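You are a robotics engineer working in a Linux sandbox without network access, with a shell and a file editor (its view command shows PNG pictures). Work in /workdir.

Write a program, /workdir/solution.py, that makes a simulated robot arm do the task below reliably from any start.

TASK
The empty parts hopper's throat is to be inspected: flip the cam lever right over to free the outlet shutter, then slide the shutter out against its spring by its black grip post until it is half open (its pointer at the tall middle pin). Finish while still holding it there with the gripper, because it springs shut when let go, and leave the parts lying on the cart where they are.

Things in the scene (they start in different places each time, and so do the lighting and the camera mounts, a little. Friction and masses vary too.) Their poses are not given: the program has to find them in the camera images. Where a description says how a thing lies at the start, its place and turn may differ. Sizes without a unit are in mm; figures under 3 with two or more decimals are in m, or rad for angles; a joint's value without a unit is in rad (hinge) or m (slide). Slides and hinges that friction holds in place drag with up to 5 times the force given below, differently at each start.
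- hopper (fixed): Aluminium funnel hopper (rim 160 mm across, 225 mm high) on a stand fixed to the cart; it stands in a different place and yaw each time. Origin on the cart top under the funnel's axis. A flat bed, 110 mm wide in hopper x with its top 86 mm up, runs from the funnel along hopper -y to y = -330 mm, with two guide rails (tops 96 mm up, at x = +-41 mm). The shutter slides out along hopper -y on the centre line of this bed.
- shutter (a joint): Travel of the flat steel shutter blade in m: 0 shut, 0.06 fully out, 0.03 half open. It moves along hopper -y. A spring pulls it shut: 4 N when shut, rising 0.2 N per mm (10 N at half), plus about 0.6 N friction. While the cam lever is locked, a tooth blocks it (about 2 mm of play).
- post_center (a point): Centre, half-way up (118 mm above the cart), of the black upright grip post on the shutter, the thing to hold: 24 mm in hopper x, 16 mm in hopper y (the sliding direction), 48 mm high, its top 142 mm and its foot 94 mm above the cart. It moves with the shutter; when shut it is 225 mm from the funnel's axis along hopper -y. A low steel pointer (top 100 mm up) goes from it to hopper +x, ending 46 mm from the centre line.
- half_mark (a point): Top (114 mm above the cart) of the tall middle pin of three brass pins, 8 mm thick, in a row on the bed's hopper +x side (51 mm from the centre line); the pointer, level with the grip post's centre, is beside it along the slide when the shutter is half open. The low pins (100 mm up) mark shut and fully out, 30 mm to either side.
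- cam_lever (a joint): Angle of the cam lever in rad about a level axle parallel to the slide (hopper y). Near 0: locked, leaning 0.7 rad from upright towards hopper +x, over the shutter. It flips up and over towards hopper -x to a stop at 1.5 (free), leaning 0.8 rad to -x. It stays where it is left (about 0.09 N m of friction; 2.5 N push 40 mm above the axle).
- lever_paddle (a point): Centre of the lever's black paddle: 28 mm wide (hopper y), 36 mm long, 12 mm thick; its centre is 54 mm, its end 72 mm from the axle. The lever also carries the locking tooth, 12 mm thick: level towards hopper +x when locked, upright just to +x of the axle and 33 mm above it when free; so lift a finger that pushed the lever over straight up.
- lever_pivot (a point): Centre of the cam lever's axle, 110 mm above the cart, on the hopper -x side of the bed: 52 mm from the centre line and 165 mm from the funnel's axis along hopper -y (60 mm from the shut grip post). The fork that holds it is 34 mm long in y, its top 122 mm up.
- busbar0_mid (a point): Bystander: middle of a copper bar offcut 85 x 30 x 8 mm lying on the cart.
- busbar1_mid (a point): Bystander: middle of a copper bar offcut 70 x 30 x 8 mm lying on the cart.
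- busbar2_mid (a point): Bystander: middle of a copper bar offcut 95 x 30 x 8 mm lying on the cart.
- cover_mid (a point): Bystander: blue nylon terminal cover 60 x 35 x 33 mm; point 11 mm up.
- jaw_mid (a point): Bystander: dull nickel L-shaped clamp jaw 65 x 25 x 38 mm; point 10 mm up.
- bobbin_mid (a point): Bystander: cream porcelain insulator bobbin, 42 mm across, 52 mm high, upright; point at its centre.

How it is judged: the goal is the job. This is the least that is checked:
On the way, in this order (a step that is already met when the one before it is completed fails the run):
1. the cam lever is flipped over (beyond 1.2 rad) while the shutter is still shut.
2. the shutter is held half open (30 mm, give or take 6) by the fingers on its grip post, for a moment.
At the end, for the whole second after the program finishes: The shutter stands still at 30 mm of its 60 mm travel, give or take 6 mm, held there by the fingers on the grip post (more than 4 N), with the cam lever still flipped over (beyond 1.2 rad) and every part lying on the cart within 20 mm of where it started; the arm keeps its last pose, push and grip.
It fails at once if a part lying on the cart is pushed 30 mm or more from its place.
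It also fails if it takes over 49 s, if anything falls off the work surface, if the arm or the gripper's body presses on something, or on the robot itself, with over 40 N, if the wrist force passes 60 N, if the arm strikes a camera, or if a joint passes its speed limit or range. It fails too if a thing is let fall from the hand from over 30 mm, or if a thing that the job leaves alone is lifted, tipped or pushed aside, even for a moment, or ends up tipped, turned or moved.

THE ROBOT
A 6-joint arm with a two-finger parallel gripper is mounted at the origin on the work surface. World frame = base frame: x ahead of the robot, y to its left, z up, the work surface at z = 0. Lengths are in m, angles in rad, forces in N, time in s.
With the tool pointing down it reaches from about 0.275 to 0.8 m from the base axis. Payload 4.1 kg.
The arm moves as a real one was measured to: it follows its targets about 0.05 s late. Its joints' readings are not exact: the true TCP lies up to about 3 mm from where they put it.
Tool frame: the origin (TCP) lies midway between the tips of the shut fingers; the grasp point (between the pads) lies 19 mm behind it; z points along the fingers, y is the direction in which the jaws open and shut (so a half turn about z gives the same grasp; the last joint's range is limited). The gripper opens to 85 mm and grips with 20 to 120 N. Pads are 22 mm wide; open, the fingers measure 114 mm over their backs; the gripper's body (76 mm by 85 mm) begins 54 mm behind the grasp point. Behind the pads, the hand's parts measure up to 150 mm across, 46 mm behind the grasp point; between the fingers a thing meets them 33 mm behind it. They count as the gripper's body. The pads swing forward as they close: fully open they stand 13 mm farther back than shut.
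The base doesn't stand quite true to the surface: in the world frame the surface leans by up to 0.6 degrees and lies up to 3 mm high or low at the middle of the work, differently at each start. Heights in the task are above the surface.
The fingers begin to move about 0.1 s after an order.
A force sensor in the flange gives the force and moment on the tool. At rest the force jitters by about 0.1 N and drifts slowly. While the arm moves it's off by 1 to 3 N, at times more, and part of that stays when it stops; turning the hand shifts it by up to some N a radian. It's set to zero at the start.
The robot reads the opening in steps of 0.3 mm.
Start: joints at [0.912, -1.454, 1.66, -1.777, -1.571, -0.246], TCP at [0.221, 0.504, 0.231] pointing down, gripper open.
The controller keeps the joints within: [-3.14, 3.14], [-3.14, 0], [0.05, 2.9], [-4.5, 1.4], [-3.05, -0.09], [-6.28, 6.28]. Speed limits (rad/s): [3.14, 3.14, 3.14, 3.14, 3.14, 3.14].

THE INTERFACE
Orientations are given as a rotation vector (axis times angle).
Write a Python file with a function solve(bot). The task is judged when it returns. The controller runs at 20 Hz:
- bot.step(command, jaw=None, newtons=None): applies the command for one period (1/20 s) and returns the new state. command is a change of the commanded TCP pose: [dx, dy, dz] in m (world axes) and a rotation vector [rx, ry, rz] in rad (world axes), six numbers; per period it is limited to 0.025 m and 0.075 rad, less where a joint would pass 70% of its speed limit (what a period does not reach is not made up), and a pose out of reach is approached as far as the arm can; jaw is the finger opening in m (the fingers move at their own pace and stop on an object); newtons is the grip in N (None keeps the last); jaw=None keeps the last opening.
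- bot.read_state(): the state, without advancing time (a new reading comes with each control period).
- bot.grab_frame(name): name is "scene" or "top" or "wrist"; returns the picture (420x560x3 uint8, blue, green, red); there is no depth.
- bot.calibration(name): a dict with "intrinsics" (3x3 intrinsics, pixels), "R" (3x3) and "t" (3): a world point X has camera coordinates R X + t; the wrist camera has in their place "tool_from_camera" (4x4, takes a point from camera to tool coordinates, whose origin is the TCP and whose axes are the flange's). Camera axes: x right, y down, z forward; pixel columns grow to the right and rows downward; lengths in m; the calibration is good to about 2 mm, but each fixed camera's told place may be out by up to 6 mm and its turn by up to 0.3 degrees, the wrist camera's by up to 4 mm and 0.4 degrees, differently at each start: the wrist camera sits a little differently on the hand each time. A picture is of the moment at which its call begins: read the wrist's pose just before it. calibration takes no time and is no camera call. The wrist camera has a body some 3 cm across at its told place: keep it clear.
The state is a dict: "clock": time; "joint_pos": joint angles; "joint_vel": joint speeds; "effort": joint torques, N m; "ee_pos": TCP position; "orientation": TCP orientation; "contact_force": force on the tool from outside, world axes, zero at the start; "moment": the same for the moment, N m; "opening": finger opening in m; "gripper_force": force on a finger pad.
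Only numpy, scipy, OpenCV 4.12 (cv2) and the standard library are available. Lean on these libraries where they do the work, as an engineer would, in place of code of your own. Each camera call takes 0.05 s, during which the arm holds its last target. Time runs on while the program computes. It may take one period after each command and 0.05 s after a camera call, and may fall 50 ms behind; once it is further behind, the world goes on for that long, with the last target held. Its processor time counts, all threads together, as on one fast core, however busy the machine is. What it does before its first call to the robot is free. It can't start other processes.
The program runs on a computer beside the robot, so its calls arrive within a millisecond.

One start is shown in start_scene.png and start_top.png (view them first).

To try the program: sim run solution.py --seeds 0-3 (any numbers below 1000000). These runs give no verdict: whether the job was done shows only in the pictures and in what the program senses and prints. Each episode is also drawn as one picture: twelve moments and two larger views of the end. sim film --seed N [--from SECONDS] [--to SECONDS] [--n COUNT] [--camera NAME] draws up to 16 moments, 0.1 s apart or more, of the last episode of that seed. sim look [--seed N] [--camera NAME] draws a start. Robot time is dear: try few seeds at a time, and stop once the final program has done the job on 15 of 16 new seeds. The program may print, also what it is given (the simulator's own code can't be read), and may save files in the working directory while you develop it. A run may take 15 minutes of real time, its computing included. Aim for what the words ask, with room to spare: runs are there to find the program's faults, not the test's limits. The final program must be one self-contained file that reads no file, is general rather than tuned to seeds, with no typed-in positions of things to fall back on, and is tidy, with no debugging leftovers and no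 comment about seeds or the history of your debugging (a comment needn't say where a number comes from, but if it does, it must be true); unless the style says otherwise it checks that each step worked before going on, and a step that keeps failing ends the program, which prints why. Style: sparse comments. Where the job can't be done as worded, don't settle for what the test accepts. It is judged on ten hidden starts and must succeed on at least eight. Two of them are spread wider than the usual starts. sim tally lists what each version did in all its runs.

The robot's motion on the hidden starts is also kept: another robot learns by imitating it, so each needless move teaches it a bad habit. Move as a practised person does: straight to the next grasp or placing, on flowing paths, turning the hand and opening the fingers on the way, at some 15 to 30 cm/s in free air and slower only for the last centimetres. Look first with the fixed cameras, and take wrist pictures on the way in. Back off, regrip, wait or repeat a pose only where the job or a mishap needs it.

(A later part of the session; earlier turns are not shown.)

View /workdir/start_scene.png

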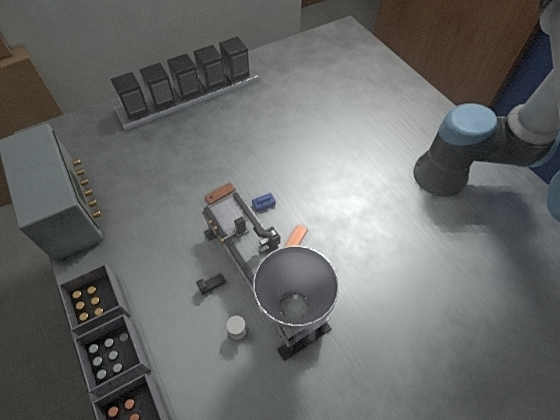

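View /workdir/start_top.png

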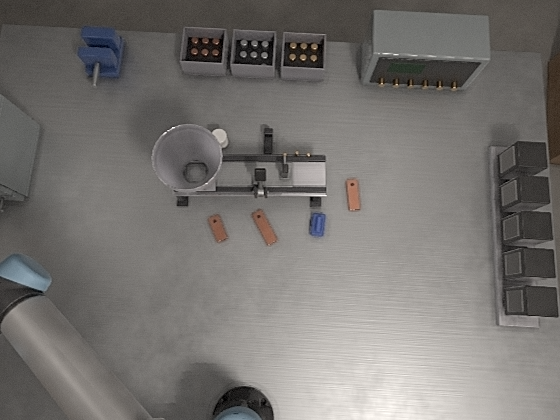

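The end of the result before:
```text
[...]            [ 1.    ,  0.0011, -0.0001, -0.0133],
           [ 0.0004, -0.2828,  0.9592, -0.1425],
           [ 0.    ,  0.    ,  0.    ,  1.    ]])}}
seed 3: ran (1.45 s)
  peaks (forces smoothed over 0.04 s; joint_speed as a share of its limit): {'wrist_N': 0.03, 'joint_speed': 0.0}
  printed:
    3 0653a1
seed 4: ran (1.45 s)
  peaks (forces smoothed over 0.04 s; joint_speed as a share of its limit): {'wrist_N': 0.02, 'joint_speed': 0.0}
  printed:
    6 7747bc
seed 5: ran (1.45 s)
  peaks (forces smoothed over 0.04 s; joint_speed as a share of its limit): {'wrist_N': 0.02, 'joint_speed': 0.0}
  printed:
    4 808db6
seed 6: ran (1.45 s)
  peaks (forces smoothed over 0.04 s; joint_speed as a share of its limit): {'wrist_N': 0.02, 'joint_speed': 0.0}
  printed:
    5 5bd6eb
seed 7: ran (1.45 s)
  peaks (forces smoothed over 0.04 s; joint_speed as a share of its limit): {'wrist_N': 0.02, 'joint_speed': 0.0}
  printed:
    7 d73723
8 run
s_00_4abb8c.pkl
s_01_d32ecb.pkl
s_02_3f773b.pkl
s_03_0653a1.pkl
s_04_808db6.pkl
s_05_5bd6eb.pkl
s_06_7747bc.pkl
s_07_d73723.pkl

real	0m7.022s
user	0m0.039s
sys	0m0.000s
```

```bash
cd /workdir; cat > m.py <<'E'
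import pickle,glob,cv2,numpy as np
D=[pickle.load(open(f,'rb')) for f in sorted(glob.glob('data/s_*'))]
t=[cv2.resize(d['top'][60:300,110:430],None,fx=2,fy=2,interpolation=cv2.INTER_CUBIC) for d in D]
cv2.imwrite('pics/a.png',np.vstack([np.hstack(t[i:i+3]) for i in (0,3,5)]))
E
python3 m.py
```

View /workdir/pics/a.png

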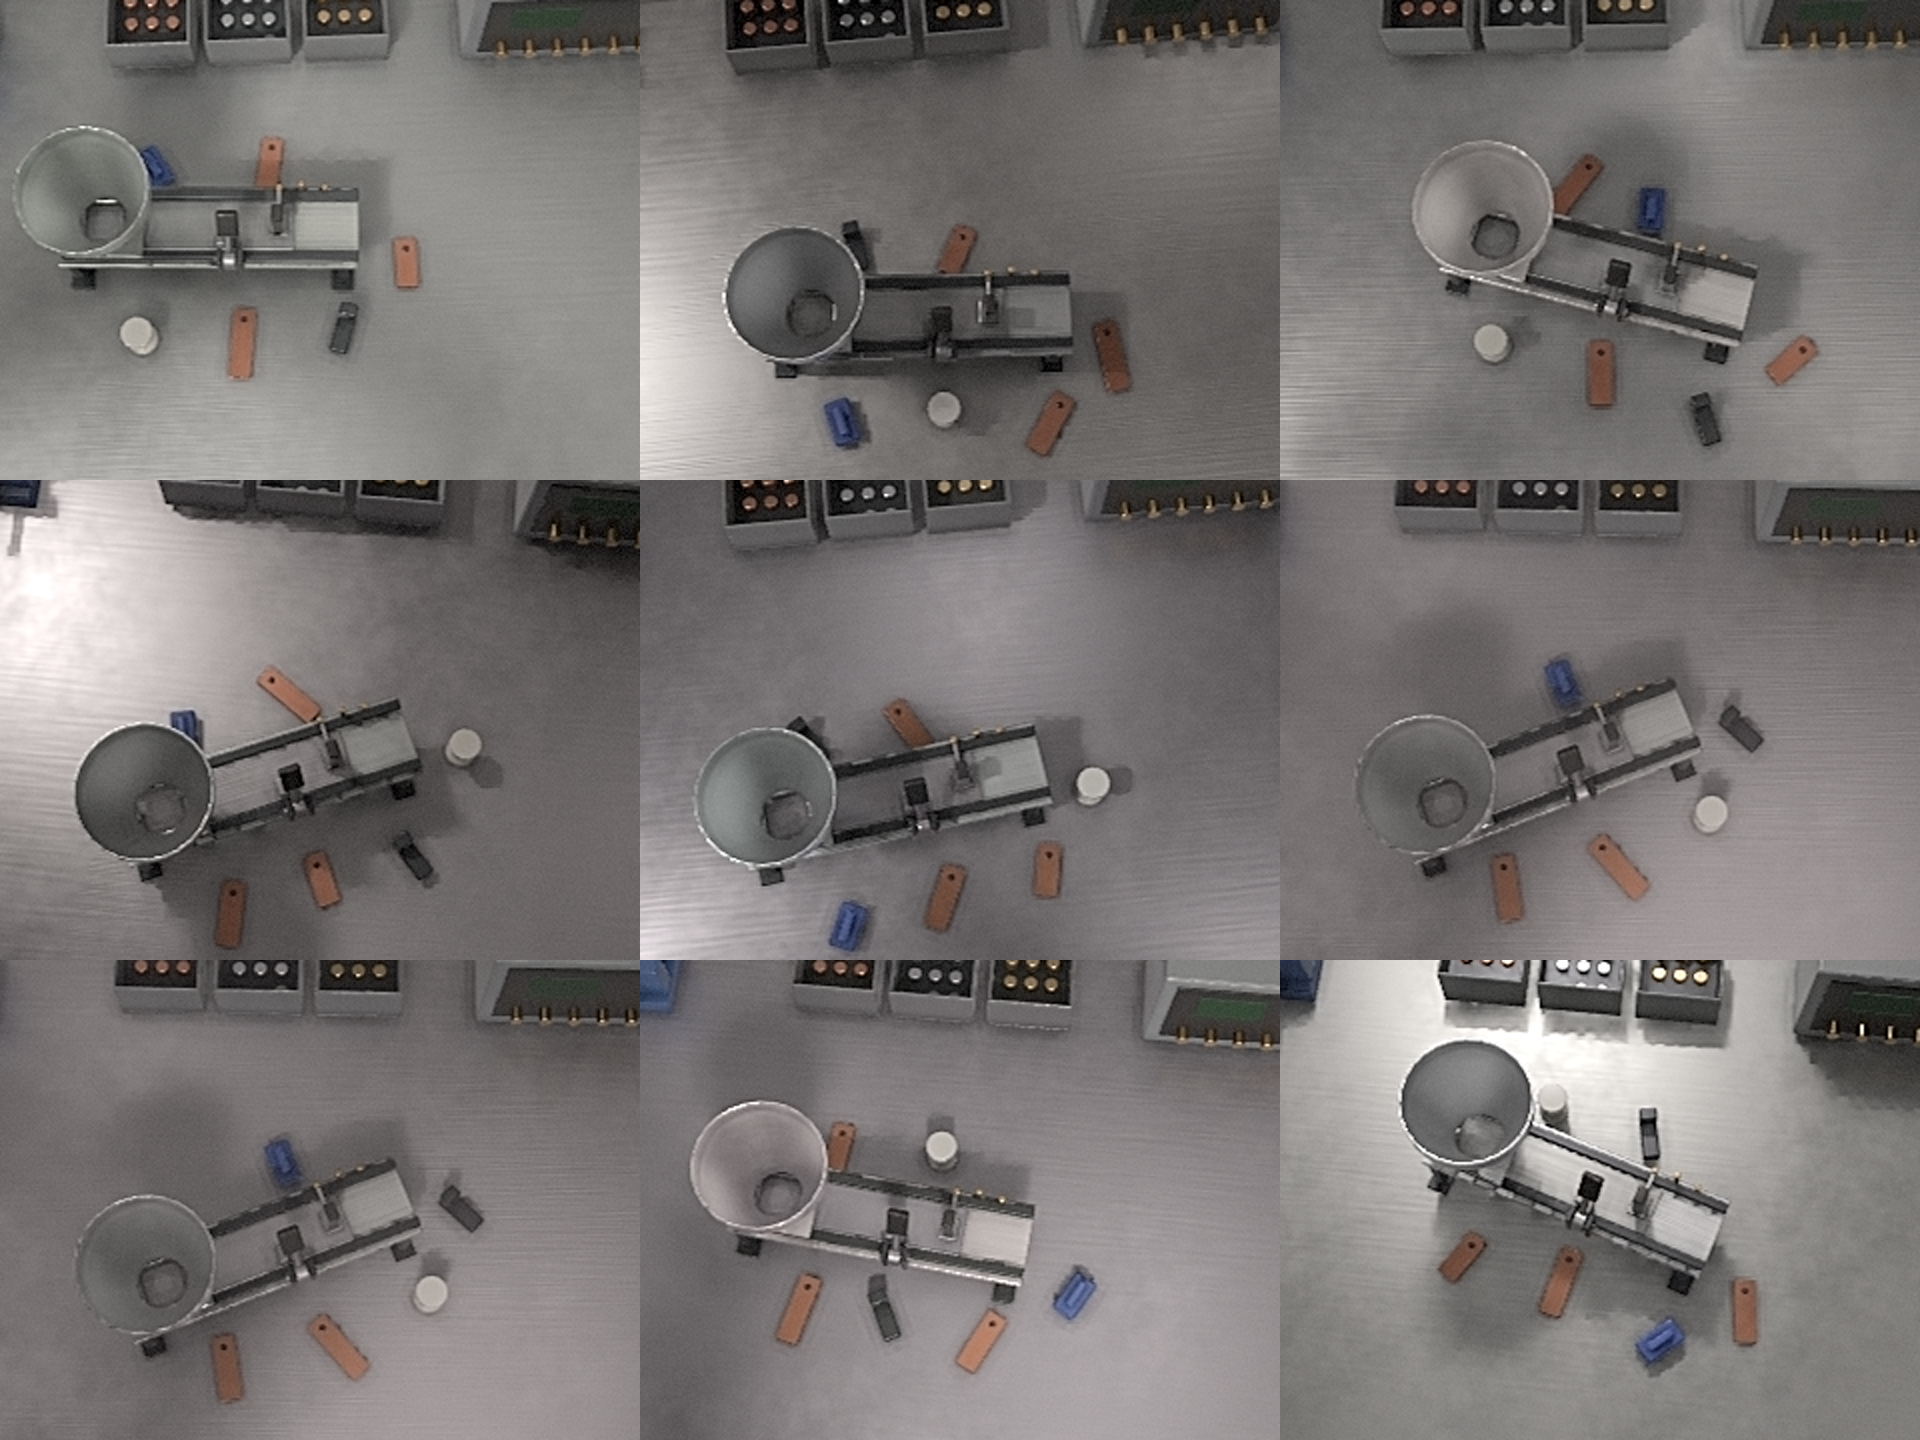

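```bash
cd /workdir; cat > coarse.py <<'E'
import numpy as np, cv2
def plane_view(img,cal,z,x0=0.25,y0=-0.45,res=0.0025,nx=260,ny=380):
    K,R,t=cal['intrinsics'],cal['R'],cal['t']
    H=K@np.column_stack([R[:,0]*res,R[:,1]*res,R@[x0,y0,z]+t])
    return cv2.warpPerspective(img,H,(nx,ny),flags=cv2.INTER_LINEAR|cv2.WARP_INVERSE_MAP,borderMode=cv2.BORDER_REPLICATE)
def tensor(g):
    gx=cv2.Sobel(g,cv2.CV_32F,1,0)/8; gy=cv2.Sobel(g,cv2.CV_32F,0,1)/8
    m=gx*gx+gy*gy+0.04**2
    return (gx*gx-gy*gy)/m, 2*gx*gy/m
def coarse(img,cal):
    g=np.log(cv2.cvtColor(img,cv2.COLOR_BGR2GRAY).astype(np.float32)+15)
    c,s=tensor(plane_view(g,cal,0.225))
    v,u=np.mgrid[-36:37,-36:37]; ring=np.exp(-0.5*((np.hypot(u,v)-32)/1.0)**2); ring/=ring.sum(); a=2*np.arctan2(v,u)
    sc=cv2.filter2D(c,-1,ring*np.cos(a))+cv2.filter2D(s,-1,ring*np.sin(a))
    _,best,_,(i,j)=cv2.minMaxLoc(sc)
    s2=sc.copy(); cv2.circle(s2,(i,j),8,0,-1)
    c,s=tensor(plane_view(g,cal,0.092))
    yaw=np.radians(np.arange(-180,180,1.))[:,None]
    X,Y=[q.ravel()[None] for q in np.meshgrid(np.r_[-55:-30:3,31:56:3]/2.5,np.arange(-325,-100,8)/2.5)]
    mu=(i+X*np.cos(yaw)-Y*np.sin(yaw)).astype(np.float32); mv=(j+X*np.sin(yaw)+Y*np.cos(yaw)).astype(np.float32)
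    ys=(cv2.remap(c,mu,mv,1)*np.cos(2*yaw)+cv2.remap(s,mu,mv,1)*np.sin(2*yaw)).mean(1)
    k=ys.argmax(); far=np.abs(yaw[:,0]-yaw[k,0])>0.3
    return np.array([0.25+i*.0025,-0.45+j*.0025,yaw[k,0]]),(best,s2.max(),ys[k],ys[far].max())
if __name__=='__main__':
    import pickle,glob,time
    np.set_printoptions(precision=3,suppress=True)
    for f in sorted(glob.glob('data/s_*')):
        d=pickle.load(open(f,'rb')); t=time.time()
        p,q=coarse(d['top'],d['top_cal']); t=time.time()-t
        p2,q2=coarse(d['scene'],d['scene_cal'])
        print(p,np.array(q),p2,np.array(q2),round(t,3))
E
python3 coarse.py
python3 - <<'E'
import pickle,glob,cv2,numpy as np
D=[pickle.load(open(f,'rb')) for f in sorted(glob.glob('/workdir/data/s_*'))]
t=[d['wrist'][240:] for d in D]
cv2.imwrite('/workdir/pics/a.png',np.vstack([np.hstack(t[i:i+2]) for i in (0,2,4,6)]))
E
```

View /workdir/pics/a.png

```text
[ 0.64   0.232 -0.052] [0.543 0.302 0.466 0.121] [ 0.65   0.23  -0.052] [0.561 0.316 0.338 0.082] 0.022
[ 0.53   0.133 -0.07 ] [0.653 0.322 0.522 0.135] [ 0.525  0.143 -0.07 ] [0.434 0.38  0.388 0.099] 0.017
[ 0.613  0.072 -0.297] [0.584 0.343 0.475 0.083] [ 0.6    0.067 -0.279] [0.653 0.238 0.307 0.077] 0.015
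[0.448 0.163 0.401] [0.553 0.341 0.415 0.108] [0.45  0.17  0.419] [0.584 0.278 0.405 0.055] 0.016
[0.495 0.165 0.122] [0.561 0.259 0.494 0.144] [0.497 0.165 0.14 ] [0.643 0.309 0.421 0.122] 0.015
[0.495 0.138 0.401] [0.416 0.307 0.454 0.101] [0.502 0.14  0.401] [0.604 0.298 0.427 0.093] 0.016
[ 0.593  0.205 -0.105] [0.688 0.254 0.435 0.09 ] [ 0.595  0.205 -0.105] [0.66  0.3   0.371 0.068] 0.015
[ 0.665  0.138 -0.297] [0.652 0.346 0.523 0.079] [ 0.663  0.14  -0.314] [0.569 0.278 0.293 0.051] 0.016
```

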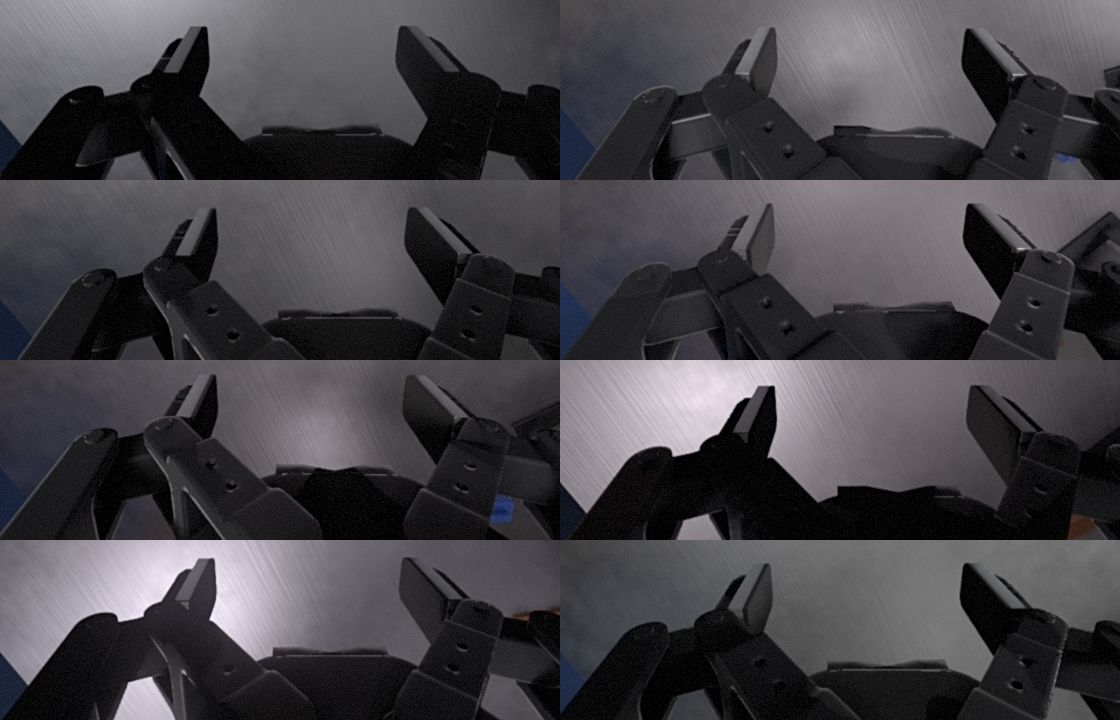

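```bash
cd /workdir; cat > cap2.py <<'E'
import pickle, os, numpy as np
from scipy.spatial.transform import Rotation as Rot
E
sed '/^if __name__/,$d' coarse.py >> cap2.py; cat >> cap2.py <<'E'
def solve(bot):
    d={'w':[]}
    for n in ('top','scene'):
        d[n]=bot.grab_frame(n); d[n+'_cal']=bot.calibration(n)
    d['wrist_cal']=bot.calibration('wrist')
    p=(coarse(d['top'],d['top_cal'])[0]+coarse(d['scene'],d['scene_cal'])[0])/2
    d['p']=p
    s=bot.read_state(); pos=s['ee_pos'].copy(); R=Rot.from_rotvec(s['orientation'])
    H=Rot.from_euler('z',p[2]); G=H*Rot.from_euler('x',np.pi)
    def go(q,T):
        nonlocal pos,R
        q=H.apply(q)+[p[0],p[1],0]; n=int(T*20); a=np.linspace(0,1,n+1); a=np.diff(3*a*a-2*a**3)
        rv=(G*R.inv()).as_rotvec()
        for k in a: bot.step(np.r_[(q-pos)*k,rv*k],jaw=0)
        pos,R=q,G
    def shot():
        s=bot.read_state(); d['w'].append((s,bot.grab_frame('wrist')))
    go(H.inv().apply(pos-[p[0],p[1],0])+[0,0,.08],0.5) if False else None
    q=H.inv().apply(pos-[p[0],p[1],0])
    go([(q[0]-0.06)/2,(q[1]-0.1)/2,0.32],1.6)
    for q,T in (([-0.03,-0.12,0.31],1.2),([0.01,-0.175,0.27],.6),([0.02,-0.18,0.21],.6),([0.0,-0.228,0.19],.6)):
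        go(q,T)
        for i in range(3): bot.step(np.zeros(6))
        shot()
    pickle.dump(d,open(f'/workdir/data/w_{int(p[0]*1000)}_{int(p[1]*1000)}.pkl','wb'))
E
sim run cap2.py --seeds 0-3
cat > m.py <<'E'
import pickle,glob,cv2,numpy as np
D=[pickle.load(open(f,'rb')) for f in sorted(glob.glob('data/w_*'))]
cv2.imwrite('pics/a.png',np.vstack([np.hstack([w[1] for w in d['w']]) for d in D]))
E
python3 m.py
```

View /workdir/pics/a.png

```text
seed 0: ran (6.8 s)
  peaks (forces smoothed over 0.04 s; joint_speed as a share of its limit): {'wrist_N': 1.6, 'joint_speed': 0.25}
seed 1: ran (6.8 s)
  peaks (forces smoothed over 0.04 s; joint_speed as a share of its limit): {'wrist_N': 1.4, 'joint_speed': 0.21}
seed 2: ran (6.8 s)
  peaks (forces smoothed over 0.04 s; joint_speed as a share of its limit): {'wrist_N': 1.41, 'joint_speed': 0.25}
seed 3: ran (6.8 s)
  peaks (forces smoothed over 0.04 s; joint_speed as a share of its limit): {'wrist_N': 1.32, 'joint_speed': 0.24}
seed 0 drawn, picture: /workdir/pics/film_12_0.png
seed 1 drawn, picture: /workdir/pics/film_12_1.png
seed 2 drawn, picture: /workdir/pics/film_12_2.png
seed 3 drawn, picture: /workdir/pics/film_12_3.png
4 run
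```

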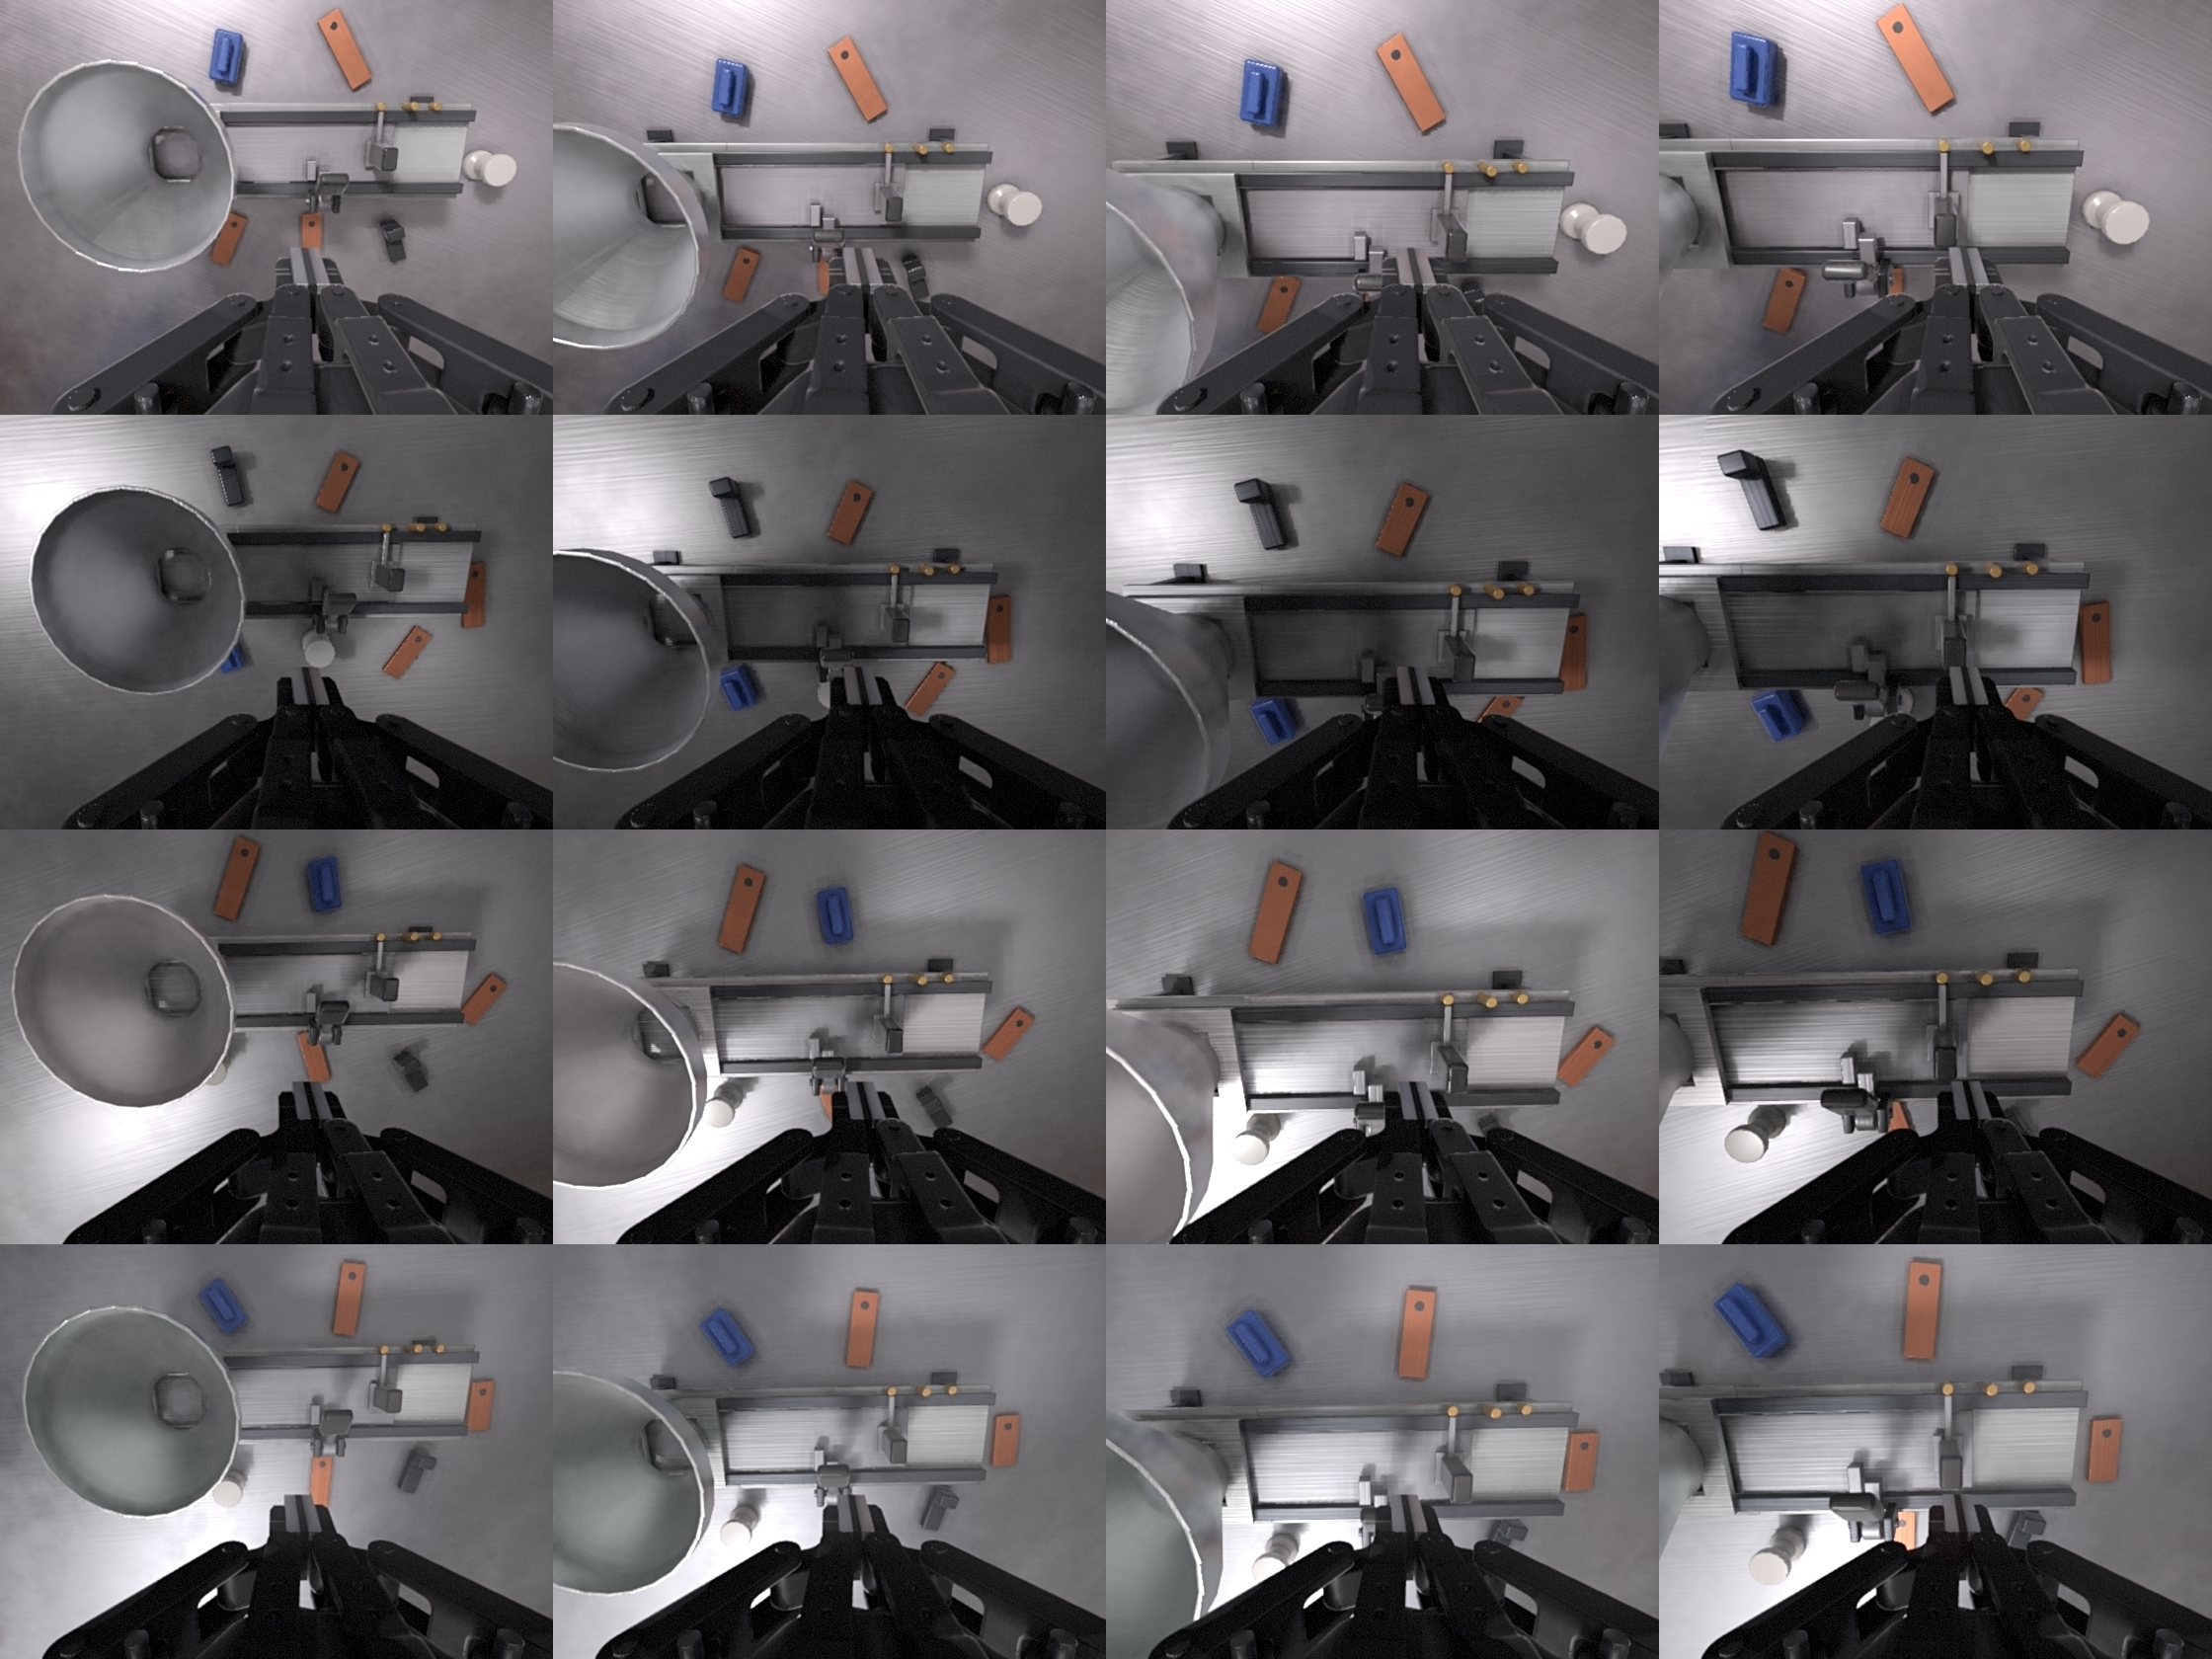

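```bash
cd /workdir; cat > m.py <<'E'
import pickle,glob,cv2,numpy as np
D=[pickle.load(open(f,'rb')) for f in sorted(glob.glob('data/w_*'))]
rows=[]
for d in D:
    r=[]
    for k,(x,y) in ((0,(350,70)),(3,(255,110))):
        im=d['w'][k][1][y:y+110,x:x+160]
        f=im.astype(np.float32); b,g,rr=cv2.split(f)
        s=(2*g-b-rr*0.9-0.1*g)/(g+20)
        s=(g-b)/(g+20)-0.7*(rr-g)/(g+20)
        r+=[im,cv2.cvtColor(np.clip(s*600+60,0,255).astype(np.uint8),8)]
    rows.append(np.hstack(r))
    im=d['w'][3][1]; hsv=cv2.cvtColor(im,cv2.COLOR_BGR2HSV); m=(hsv[...,1]>70)&(hsv[...,2]>50)
    print(np.bincount(hsv[...,0][m],minlength=30)[:30])
cv2.imwrite('pics/a.png',cv2.resize(np.vstack(rows),None,fx=3,fy=3,interpolation=0))
E
python3 m.py
```

View /workdir/pics/a.png

```text
[   0    0    3   26   45  140  349  603 3605  815    0    0    0    1
    6    8   52  147  149    0    0    0    0    0    0    0    0    0
    0    0]
[   0    0    1    4   14   69  228  855 4347   19    0    0    0   11
   35   64  121  218    5    0    0    0    0    0    0    0    0    0
    0    0]
[   0    0    0    0    4   61  225  759 4789  265    0    0    0    8
   12   24   68  120  239    8    0    0    0    0    0    0    0    0
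    0    0]
[   0    0    0    1    4   56  339 1291 3260   79   98  108  122   94
   59  161  175    0    0    0    0    0    0    0    0    0    0    0
    0    0]
```

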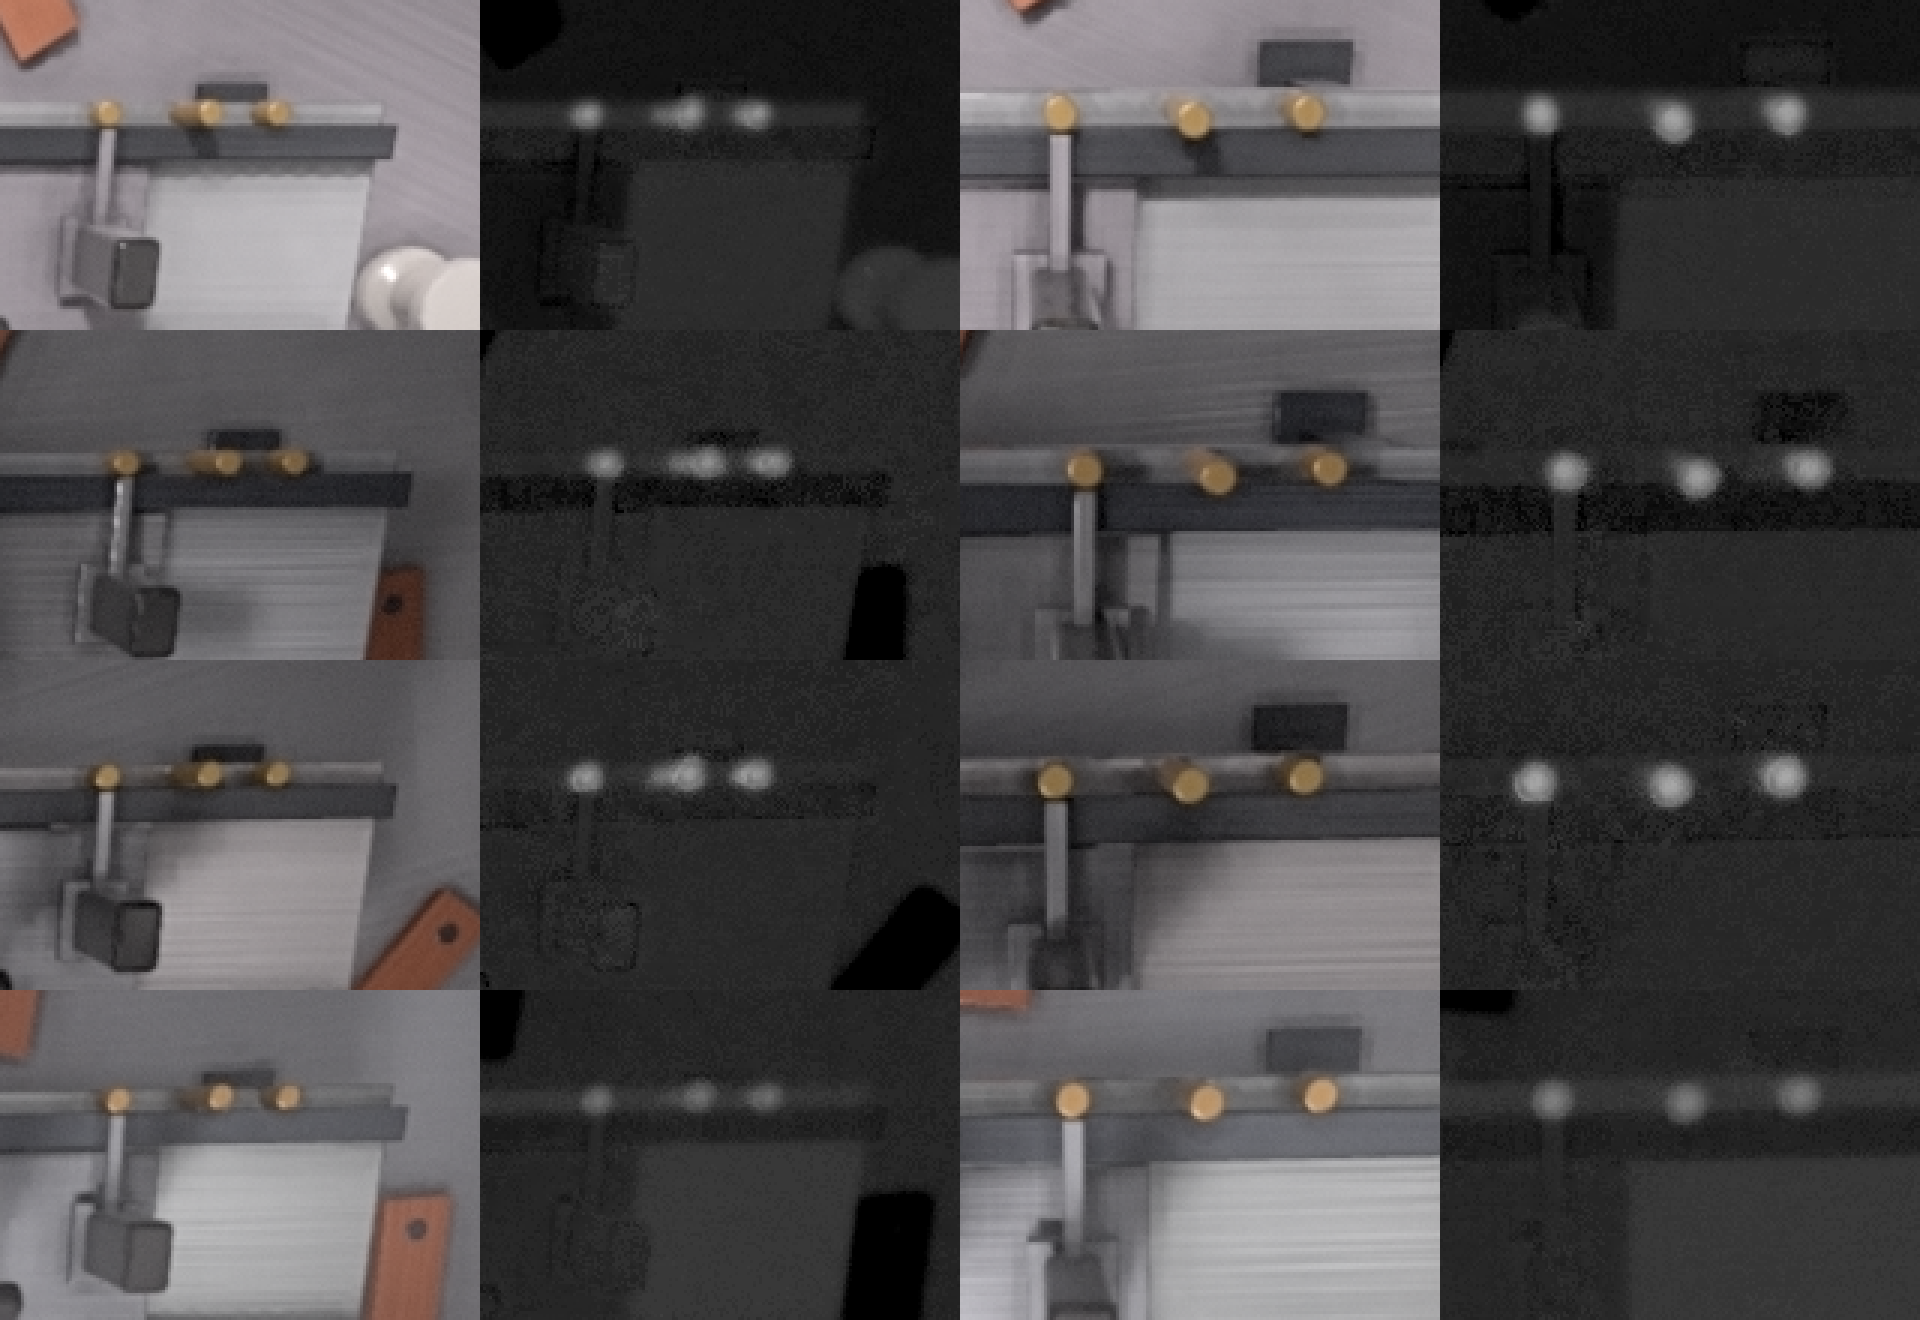

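```bash
cd /workdir; cat > solution.py <<'E'
"""Flip the hopper's cam lever, then hold its shutter half open by the grip post."""
import cv2
import numpy as np
from scipy.interpolate import BSpline
from scipy.optimize import least_squares
from scipy.spatial.transform import Rotation

DT = 0.05

# Geometry in the hopper's frame. A hopper pose is (x, y, z, yaw) in the world.
RIM_RADIUS, RIM_Z, RAIL_Z = 0.080, 0.225, 0.092
PINS = np.array([[0.051, -0.225, 0.100], [0.051, -0.255, 0.114], [0.051, -0.285, 0.100]])
PIVOT = np.array([-0.052, -0.165, 0.110])
LOCKED_LEAN, LEVER_STOP = 0.7, 1.5
PADDLE_END, PADDLE_HALF = 0.072, 0.006
POST_Y, POST_THICK, POINTER_Z = -0.225, 0.016, 0.100
HALF_OPEN = 0.030

PAD_HALF = 0.011
PADDLE_BITE = 0.014     # how far the fingertips reach past the paddle's end
GRIP_Z = 0.110
GRIP_BIAS = 0.003       # off-centre towards the side on which the shutter yields
GRIP_OPENING, GRIP_FORCE = 0.042, 40
FAST, ACCEL = 0.28, 0.7


class Failure(Exception):
    pass


def turn(pose):
    return Rotation.from_euler("z", pose[3])


def to_world(pose, points):
    return turn(pose).apply(points) + pose[:3]


def to_hopper(pose, points):
    return turn(pose).inv().apply(points - pose[:3])


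class View:
    """A picture with its 3x4 projection matrix."""

    def __init__(self, image, intrinsics, R, t):
        self.image = image
        self.P = intrinsics @ np.column_stack([R, t])

    def project(self, points):
        h = points @ self.P[:, :3].T + self.P[:, 3]
        return h[..., :2] / h[..., 2:]

    def plane(self, pose, corner, cell, size):
        """Resample a level plane of the frame `pose`: columns along its x, rows along its y."""
        axes = self.P[:, :3] @ turn(pose).as_matrix()[:, :2] * cell
        H = np.column_stack([axes, self.P @ np.r_[to_world(pose, corner), 1]])
        return cv2.warpPerspective(self.image, H, size, borderMode=cv2.BORDER_REPLICATE,
                                   flags=cv2.INTER_LINEAR | cv2.WARP_INVERSE_MAP).astype(np.float32)


def log_grey(image):
    return np.log(cv2.cvtColor(image, cv2.COLOR_BGR2GRAY) + 15)


def edge_directions(image):
    """Cosine and sine of twice the gradient's direction, fading where edges are weak."""
    grey = log_grey(image)
    gx, gy = cv2.Sobel(grey, -1, 1, 0) / 8, cv2.Sobel(grey, -1, 0, 1) / 8
    norm = gx * gx + gy * gy + 0.04 ** 2
    return (gx * gx - gy * gy) / norm, 2 * gx * gy / norm


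def find_hopper(views):
    """Rough pose from the fixed cameras: the rim gives the place, the rails the yaw."""
    cell, size, corner = 0.0025, (260, 400), np.array([0.25, -0.5])
    v, u = np.mgrid[-36:37, -36:37]
    ring = np.exp(-0.5 * (np.hypot(u, v) - RIM_RADIUS / cell) ** 2)
    ring, angle = ring / ring.sum(), 2 * np.arctan2(v, u)
    yaws = np.radians(np.arange(-180, 180))[:, None]
    x, y = (q.ravel() / 1000 / cell for q in np.meshgrid(np.r_[-55:-30:3, 31:56:3], np.r_[-325:-100:8]))
    rail_u = (x * np.cos(yaws) - y * np.sin(yaws)).astype(np.float32)
    rail_v = (x * np.sin(yaws) + y * np.cos(yaws)).astype(np.float32)

    found = []
    for view in views:
        c, s = edge_directions(view.plane(np.zeros(4), np.r_[corner, RIM_Z], cell, size))
        rim = cv2.filter2D(c, -1, ring * np.cos(angle)) + cv2.filter2D(s, -1, ring * np.sin(angle))
        c, s = edge_directions(view.plane(np.zeros(4), np.r_[corner, RAIL_Z], cell, size))
        candidates = []
        for _ in range(4):
            _, rim_score, _, (i, j) = cv2.minMaxLoc(rim)
            cv2.circle(rim, (i, j), 6, 0, -1)
            along = [cv2.remap(q, rail_u + i, rail_v + j, cv2.INTER_LINEAR) for q in (c, s)]
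            rails = (along[0] * np.cos(2 * yaws) + along[1] * np.sin(2 * yaws)).mean(axis=1)
            pose = np.r_[corner + cell * np.array([i, j]), 0, yaws[rails.argmax()]]
            candidates.append((rim_score * rails.max(), pose))
        found.append(max(candidates, key=lambda q: q[0]))

    (_, other), (score, best) = sorted(found, key=lambda q: q[0])
    if score < 0.08:
        return None
    agree = np.linalg.norm(best[:2] - other[:2]) < 0.03 and abs(best[3] - other[3]) < 0.08
    return (best + other) / 2 if agree else best


def find_pins(view, pose):
    """Pixels of the three brass pins' tops near where `pose` puts them, or None."""
    cell, half = 0.0005, 60
    maps = []
    for pin in PINS:
        b, g, r = cv2.split(view.plane(pose, pin - [half * cell, half * cell, 0], cell, (2 * half + 1,) * 2))
        yellow = np.maximum((g - b) - 0.5 * np.abs(r - g), 0)
        maps.append(cv2.GaussianBlur(yellow, (0, 0), 4) - cv2.GaussianBlur(yellow, (0, 0), 10))
    slack = 7
    together = np.min([cv2.dilate(m, np.ones((2 * slack + 1,) * 2)) for m in maps], axis=0)
    _, score, _, (i, j) = cv2.minMaxLoc(cv2.blur(together, (slack, slack)))
    if score < 2:
        return None
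    near = np.zeros(together.shape, np.uint8)
    cv2.circle(near, (i, j), 2 * slack, 1, -1)
    tops = []
    for pin, m in zip(PINS, maps):
        _, peak, _, _ = cv2.minMaxLoc(m, near)
        blob = cv2.moments(np.maximum(m - 0.7 * peak, 0) * near)
        tops.append(pin + cell * np.array([blob["m10"] / blob["m00"] - half, blob["m01"] / blob["m00"] - half, 0]))
    return view.project(to_world(pose, np.array(tops)))


def fit_pins(sightings, prior):
    """The pose that best explains (view, pin pixels) pairs, and its worst error in pixels."""
    def residuals(pose):
        pins = to_world(pose, PINS)
        pixels = [(view.project(pins) - seen).ravel() for view, seen in sightings]
        return np.concatenate(pixels + [(pose - prior) / [0.03, 0.03, 0.008, 0.02]])

    fit = least_squares(residuals, prior, method="lm", x_scale=0.01)
    return fit.x, np.abs(fit.fun[:-4]).max()


def read_travel(view, pose):
    """The shutter's travel, from the bright pointer over the dark rail against the pins, or None."""
    seen = find_pins(view, pose)
    if seen is None:
        return None
    pose, error = fit_pins([(view, seen)], pose)
    cell, first = 0.00025, POST_Y - 0.070
    strip = view.plane(pose, np.array([0.036, first, POINTER_Z]), cell, (28, 320))
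    profile = cv2.GaussianBlur(log_grey(strip).mean(axis=1), (0, 0), 4).ravel()
    flank = 18
    ridge = profile[flank:-flank] - np.maximum(profile[:-2 * flank], profile[2 * flank:])
    if error > 4 or ridge.max() < 0.1:
        return None
    return POST_Y - (first + cell * (ridge.argmax() + flank))


def curve(*controls):
    """Dense points on the smooth curve from the first control point to the last."""
    degree = min(3, len(controls) - 1)
    knots = np.r_[[0] * degree, np.linspace(0, 1, len(controls) - degree + 1), [1] * degree]
    return BSpline(knots, np.array(controls), degree)(np.linspace(0, 1, 200))


def timed(path, speeds, end_speed=0.0):
    """Points one period apart along `path`, within the speed and acceleration limits."""
    steps = np.diff(path, axis=0)
    lengths = np.maximum(np.linalg.norm(steps, axis=1), 1e-9)
    bend = np.linalg.norm(np.diff(steps / lengths[:, None], axis=0), axis=1) / lengths[1:]
    v = np.minimum(speeds, np.r_[0, np.sqrt(1.5 * ACCEL / (bend + 1e-6)), end_speed])
    for order, shift in ((range(1, len(v)), -1), (range(len(v) - 2, -1, -1), 1)):
        for i in order:
            v[i] = min(v[i], np.sqrt(v[i + shift] ** 2 + 2 * ACCEL * lengths[min(i, i + shift)]))
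    times = np.r_[0, np.cumsum(2 * lengths / (v[1:] + v[:-1]))]
    ticks = np.linspace(0, times[-1], max(2, round(times[-1] / DT) + 1))[1:]
    return np.column_stack([np.interp(ticks, times, axis) for axis in path.T])


def pushing_point(angle):
    """Where the TCP is when the side of the shut fingers has pushed the lever to `angle`."""
    lean = LOCKED_LEAN - angle
    # The paddle's end rests on the pads until it is upright; after that their tips rest on its face.
    radius, drop = (PADDLE_END, PADDLE_BITE) if lean > 0 else (PADDLE_END - PADDLE_BITE, 0)
    return PIVOT + [radius * np.sin(lean) + PADDLE_HALF * np.cos(lean) + PAD_HALF, 0,
                    radius * np.cos(lean) - PADDLE_HALF * np.sin(lean) - drop]


class Job:
    def __init__(self, bot):
        self.bot = bot
        self.state = bot.read_state()
        self.target = np.array(self.state["ee_pos"])
        self.attitude = Rotation.from_rotvec(self.state["orientation"])
        self.sightings = []
        self.rough = self.locate()
        self.pose = self.rough          # best estimate of the hopper's pose
        self.frame = self.rough         # follows the estimate smoothly; paths are laid in it

    def locate(self):
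        for _ in range(3):
            views = []
            for name in ("top", "scene"):
                cal = self.bot.calibration(name)
                views.append(View(self.bot.grab_frame(name), cal["intrinsics"], cal["R"], cal["t"]))
            pose = find_hopper(views)
            if pose is not None:
                return pose
        raise Failure("the fixed cameras do not show the hopper")

    def wrist_view(self):
        cal, state = self.bot.calibration("wrist"), self.bot.read_state()
        image = self.bot.grab_frame("wrist")
        tool, mount = Rotation.from_rotvec(state["orientation"]).as_matrix(), cal["tool_from_camera"]
        R = (tool @ mount[:3, :3]).T
        return View(image, cal["intrinsics"], R, -R @ (state["ee_pos"] + tool @ mount[:3, 3]))

    def refine(self):
        view = self.wrist_view()
        seen = find_pins(view, self.pose)
        if seen is None:
            return False
        pose, error = fit_pins(self.sightings + [(view, seen)], self.rough)
        if error > 4:
            return False
        self.sightings.append((view, seen))
        self.pose = pose
        return True

    def here(self):
        return to_hopper(self.frame, self.target)

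    def force(self):
        return turn(self.frame).inv().apply(self.state["contact_force"])

    def step(self, point, jaw=None, turn_share=1.0):
        """One period towards `point`; the hand points down, its camera on the pins' side."""
        self.frame = self.frame + 0.3 * (self.pose - self.frame)
        move = to_world(self.frame, point) - self.target
        goal = turn(self.frame) * Rotation.from_euler("x", np.pi)
        spin = turn_share * (goal * self.attitude.inv()).as_rotvec()
        move *= 0.024 / max(0.024, np.linalg.norm(move))
        spin *= 0.07 / max(0.07, np.linalg.norm(spin))
        self.target = self.target + move
        self.attitude = Rotation.from_rotvec(spin) * self.attitude
        self.state = self.bot.step(np.r_[move, spin], jaw=jaw, newtons=GRIP_FORCE)
        if np.linalg.norm(self.force()) > 40:
            self.bot.step(np.r_[self.state["ee_pos"] - self.target, 0, 0, 0])
            raise Failure("the hand ran into something")

    def flip_lever(self):
        start, touch = self.here(), pushing_point(0)
        beside = touch + [0.013, 0, 0]
        over = np.r_[beside[:2], RIM_Z + 0.055]
        reach = curve(start, np.r_[0.6 * start[:2] + 0.4 * over[:2], over[2] + 0.01],
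                      np.r_[0.15 * start[:2] + 0.85 * over[:2], over[2] + 0.01], over,
                      beside + [0, 0, 0.04], beside - [0, 0, 0.004], touch)
        angles = np.linspace(0, LEVER_STOP - 0.15, 100)[1:]
        arc = np.array([pushing_point(a) for a in angles])
        speeds = np.r_[np.interp(reach[:, 2], [0.16, 0.22], [0.09, FAST]), np.full(len(arc), 0.09)]
        points = timed(np.vstack([reach, arc]), speeds, end_speed=0.025)

        distance = np.linalg.norm(points - beside, axis=1)
        looks = [np.argmax(distance < d) for d in (0.15, 0.07)]
        turned = np.linspace(0, 1, looks[0] + 2)
        turned = 3 * turned ** 2 - 2 * turned ** 3
        shares = np.r_[np.diff(turned) / (1 - turned[:-1]), np.ones(len(points))]
        drag = []
        for i, point in enumerate(points):
            if i in looks:
                # A picture takes a period: aim ahead so that the arm glides through it.
                self.step((point + points[i + 1]) / 2, 0, shares[i])
                self.refine()
                if i == looks[-1] and not (self.sightings or any(self.refine() for _ in range(3))):
                    raise Failure("the wrist camera does not show the pins")
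            elif i - 1 not in looks:
                self.step(point, 0, shares[i])
                drag.append(np.linalg.norm(self.force()))

        limit = np.median(drag[-5:]) + 6
        for angle in np.arange(angles[-1], LEVER_STOP + 0.2, 0.02)[1:]:
            self.step(pushing_point(angle))
            if np.linalg.norm(self.force()) > limit:
                return
        raise Failure("the lever's stop was not felt")

    def grip_post(self):
        start, grip = self.here(), np.array([0, POST_Y - GRIP_BIAS, GRIP_Z])
        path = curve(start, start + [0, 0, 0.015], start + [0, 0, 0.035],
                     grip + [0, 0, 0.085], grip + [0, 0, 0.045], grip)
        for point in timed(path, np.interp(path[:, 2], [GRIP_Z + 0.01, GRIP_Z + 0.05], [0.08, FAST])):
            self.step(point, GRIP_OPENING if point[2] > start[2] + 0.003 else None)
        for _ in range(30):
            self.step(grip, 0)
            if self.state["gripper_force"] > 0.5 * GRIP_FORCE:
                break
        if abs(self.state["opening"] - POST_THICK) > 0.004:
            raise Failure("the fingers did not close on the grip post")

    def travel(self):
        for _ in range(3):
            travel = read_travel(self.wrist_view(), self.pose)
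            if travel is not None:
                return travel
        raise Failure("the wrist camera does not show the pointer")

    def slide_shutter(self):
        for _ in range(4):
            error = HALF_OPEN - self.travel()
            if abs(error) < 0.002:
                return
            start = self.here()
            for point in timed(curve(start, start - [0, error, 0]), 0.06):
                self.step(point)
            for _ in range(4):
                self.step(point)
        raise Failure("the pointer does not settle at the middle pin")


def solve(bot):
    try:
        job = Job(bot)
        job.flip_lever()
        job.grip_post()
        job.slide_shutter()
        print("The shutter is held half open.")
    except Failure as reason:
        print(f"Stopped: {reason}.")
E
cat > mkdev.sh <<'E'
cp solution.py dev.py; cat >> dev.py <<'X'

import pickle
_solve=solve
class Spy:
    def __init__(s,b): s.b=b; s.log=[]; s.pics=[]
    def step(s,c,jaw=None,newtons=None):
        st=s.b.step(c,jaw=jaw,newtons=newtons); s.log.append((np.array(c),jaw,st)); return st
    def grab_frame(s,n):
        st=s.b.read_state(); im=s.b.grab_frame(n); s.pics.append((n,st,im,s.b.calibration(n))); return im
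    def __getattr__(s,k): return getattr(s.b,k)
J=[]
_init=Job.__init__
def init(s,b): J.append(s); _init(s,b)
Job.__init__=init
_rt=read_travel
def read_travel(v,p):
    r=_rt(v,p); print('travel',r and round(r*1000,1)); return r
_fp=fit_pins
def fit_pins(a,b):
    r=_fp(a,b); print('fit',len(a),np.round((to_world(r[0],PINS[1])-to_world(J[0].rough,PINS[1]))*1000,1),round(np.degrees(r[0][3]-J[0].rough[3]),2),round(r[1],2)); return r
def solve(bot):
    s=Spy(bot)
    try: _solve(s)
    finally:
        j=J[0]; nm=f'r_{int(j.rough[0]*1000)}_{int(j.rough[1]*1000)}_{int(np.degrees(j.rough[3]))}'; print(nm)
        pickle.dump(dict(log=s.log,pics=s.pics,pose=j.pose,rough=j.rough),open(f'/workdir/data/{nm}.pkl','wb'))
X
E
cat > off.py <<'E'
import pickle,glob,time,numpy as np
from solution import *
np.set_printoptions(precision=4,suppress=True)
def wv(st,im,cal):
    tool, mount = Rotation.from_rotvec(st["orientation"]).as_matrix(), cal["tool_from_camera"]
    R = (tool @ mount[:3, :3]).T
    return View(im, cal["intrinsics"], R, -R @ (st["ee_pos"] + tool @ mount[:3, 3]))
if __name__=='__main__':
  for f in sorted(glob.glob('data/w_*')):
    d=pickle.load(open(f,'rb')); t=time.process_time()
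    p=find_hopper([View(d[n],d[n+'_cal']['intrinsics'],d[n+'_cal']['R'],d[n+'_cal']['t']) for n in('top','scene')]); print(p,time.process_time()-t)
    S=[]
    for st,im in d['w']:
        v=wv(st,im,d['wrist_cal']); t=time.process_time(); s=find_pins(v,p); S.append((v,s)); q,e=fit_pins(S,p); t=time.process_time()-t
        print('  ',to_world(q,PINS[1])-to_world(p,PINS[1]),np.degrees(q[3]-p[3]).round(2),round(e,2),read_travel(v,q),round(t,3))
E
python3 off.py
```

```text
[0.4487 0.1663 0.     0.4102] 0.07016544600000008
   [-0.0029  0.0029 -0.002 ] 0.06 0.28 0.0010000000000000286 0.005
   [-0.0027  0.0021 -0.0033] 0.12 0.4 0.000250000000000028 0.003
   [-0.0027  0.0019 -0.0032] 0.21 0.6 0.0005000000000000282 0.003
   [-0.0028  0.0018 -0.0033] 0.26 0.6 -0.00024999999999997247 0.003
[ 0.5288  0.1375  0.     -0.0785] 0.06399219400000011
   [-0.007  -0.0022 -0.0023] 0.36 0.37 0.0005000000000000282 0.004
   [-0.0071 -0.0026 -0.003 ] 0.6 0.42 -0.00024999999999997247 0.003
   [-0.0072 -0.0026 -0.0031] 0.75 0.35 2.7755575615628914e-17 0.003
   [-0.0073 -0.0024 -0.0028] 0.86 0.65 -0.0009999999999999731 0.003
[ 0.6063  0.07    0.     -0.288 ] 0.06578279599999992
   [-0.0007  0.0048 -0.0008] 0.39 0.35 0.0010000000000000286 0.003
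   [-0.001   0.0049 -0.0002] 0.64 0.61 0.0005000000000000282 0.003
   [-0.0012  0.0048  0.0004] 0.81 0.81 0.000250000000000028 0.003
   [-0.0014  0.0047  0.0002] 0.95 0.92 -0.00024999999999997247 0.003
[ 0.645   0.2313  0.     -0.0524] 0.06602512400000005
   [ 0.0004  0.0006 -0.0012] 0.42 0.43 0.0005000000000000282 0.003
   [ 0.0002  0.0001 -0.0019] 0.71 0.63 2.7755575615628914e-17 0.003
   [ 0.0001 -0.     -0.0017] 0.86 0.53 2.7755575615628914e-17 0.003
   [-0.0001 -0.0001 -0.0017] 0.97 0.9 -0.00024999999999997247 0.004
```

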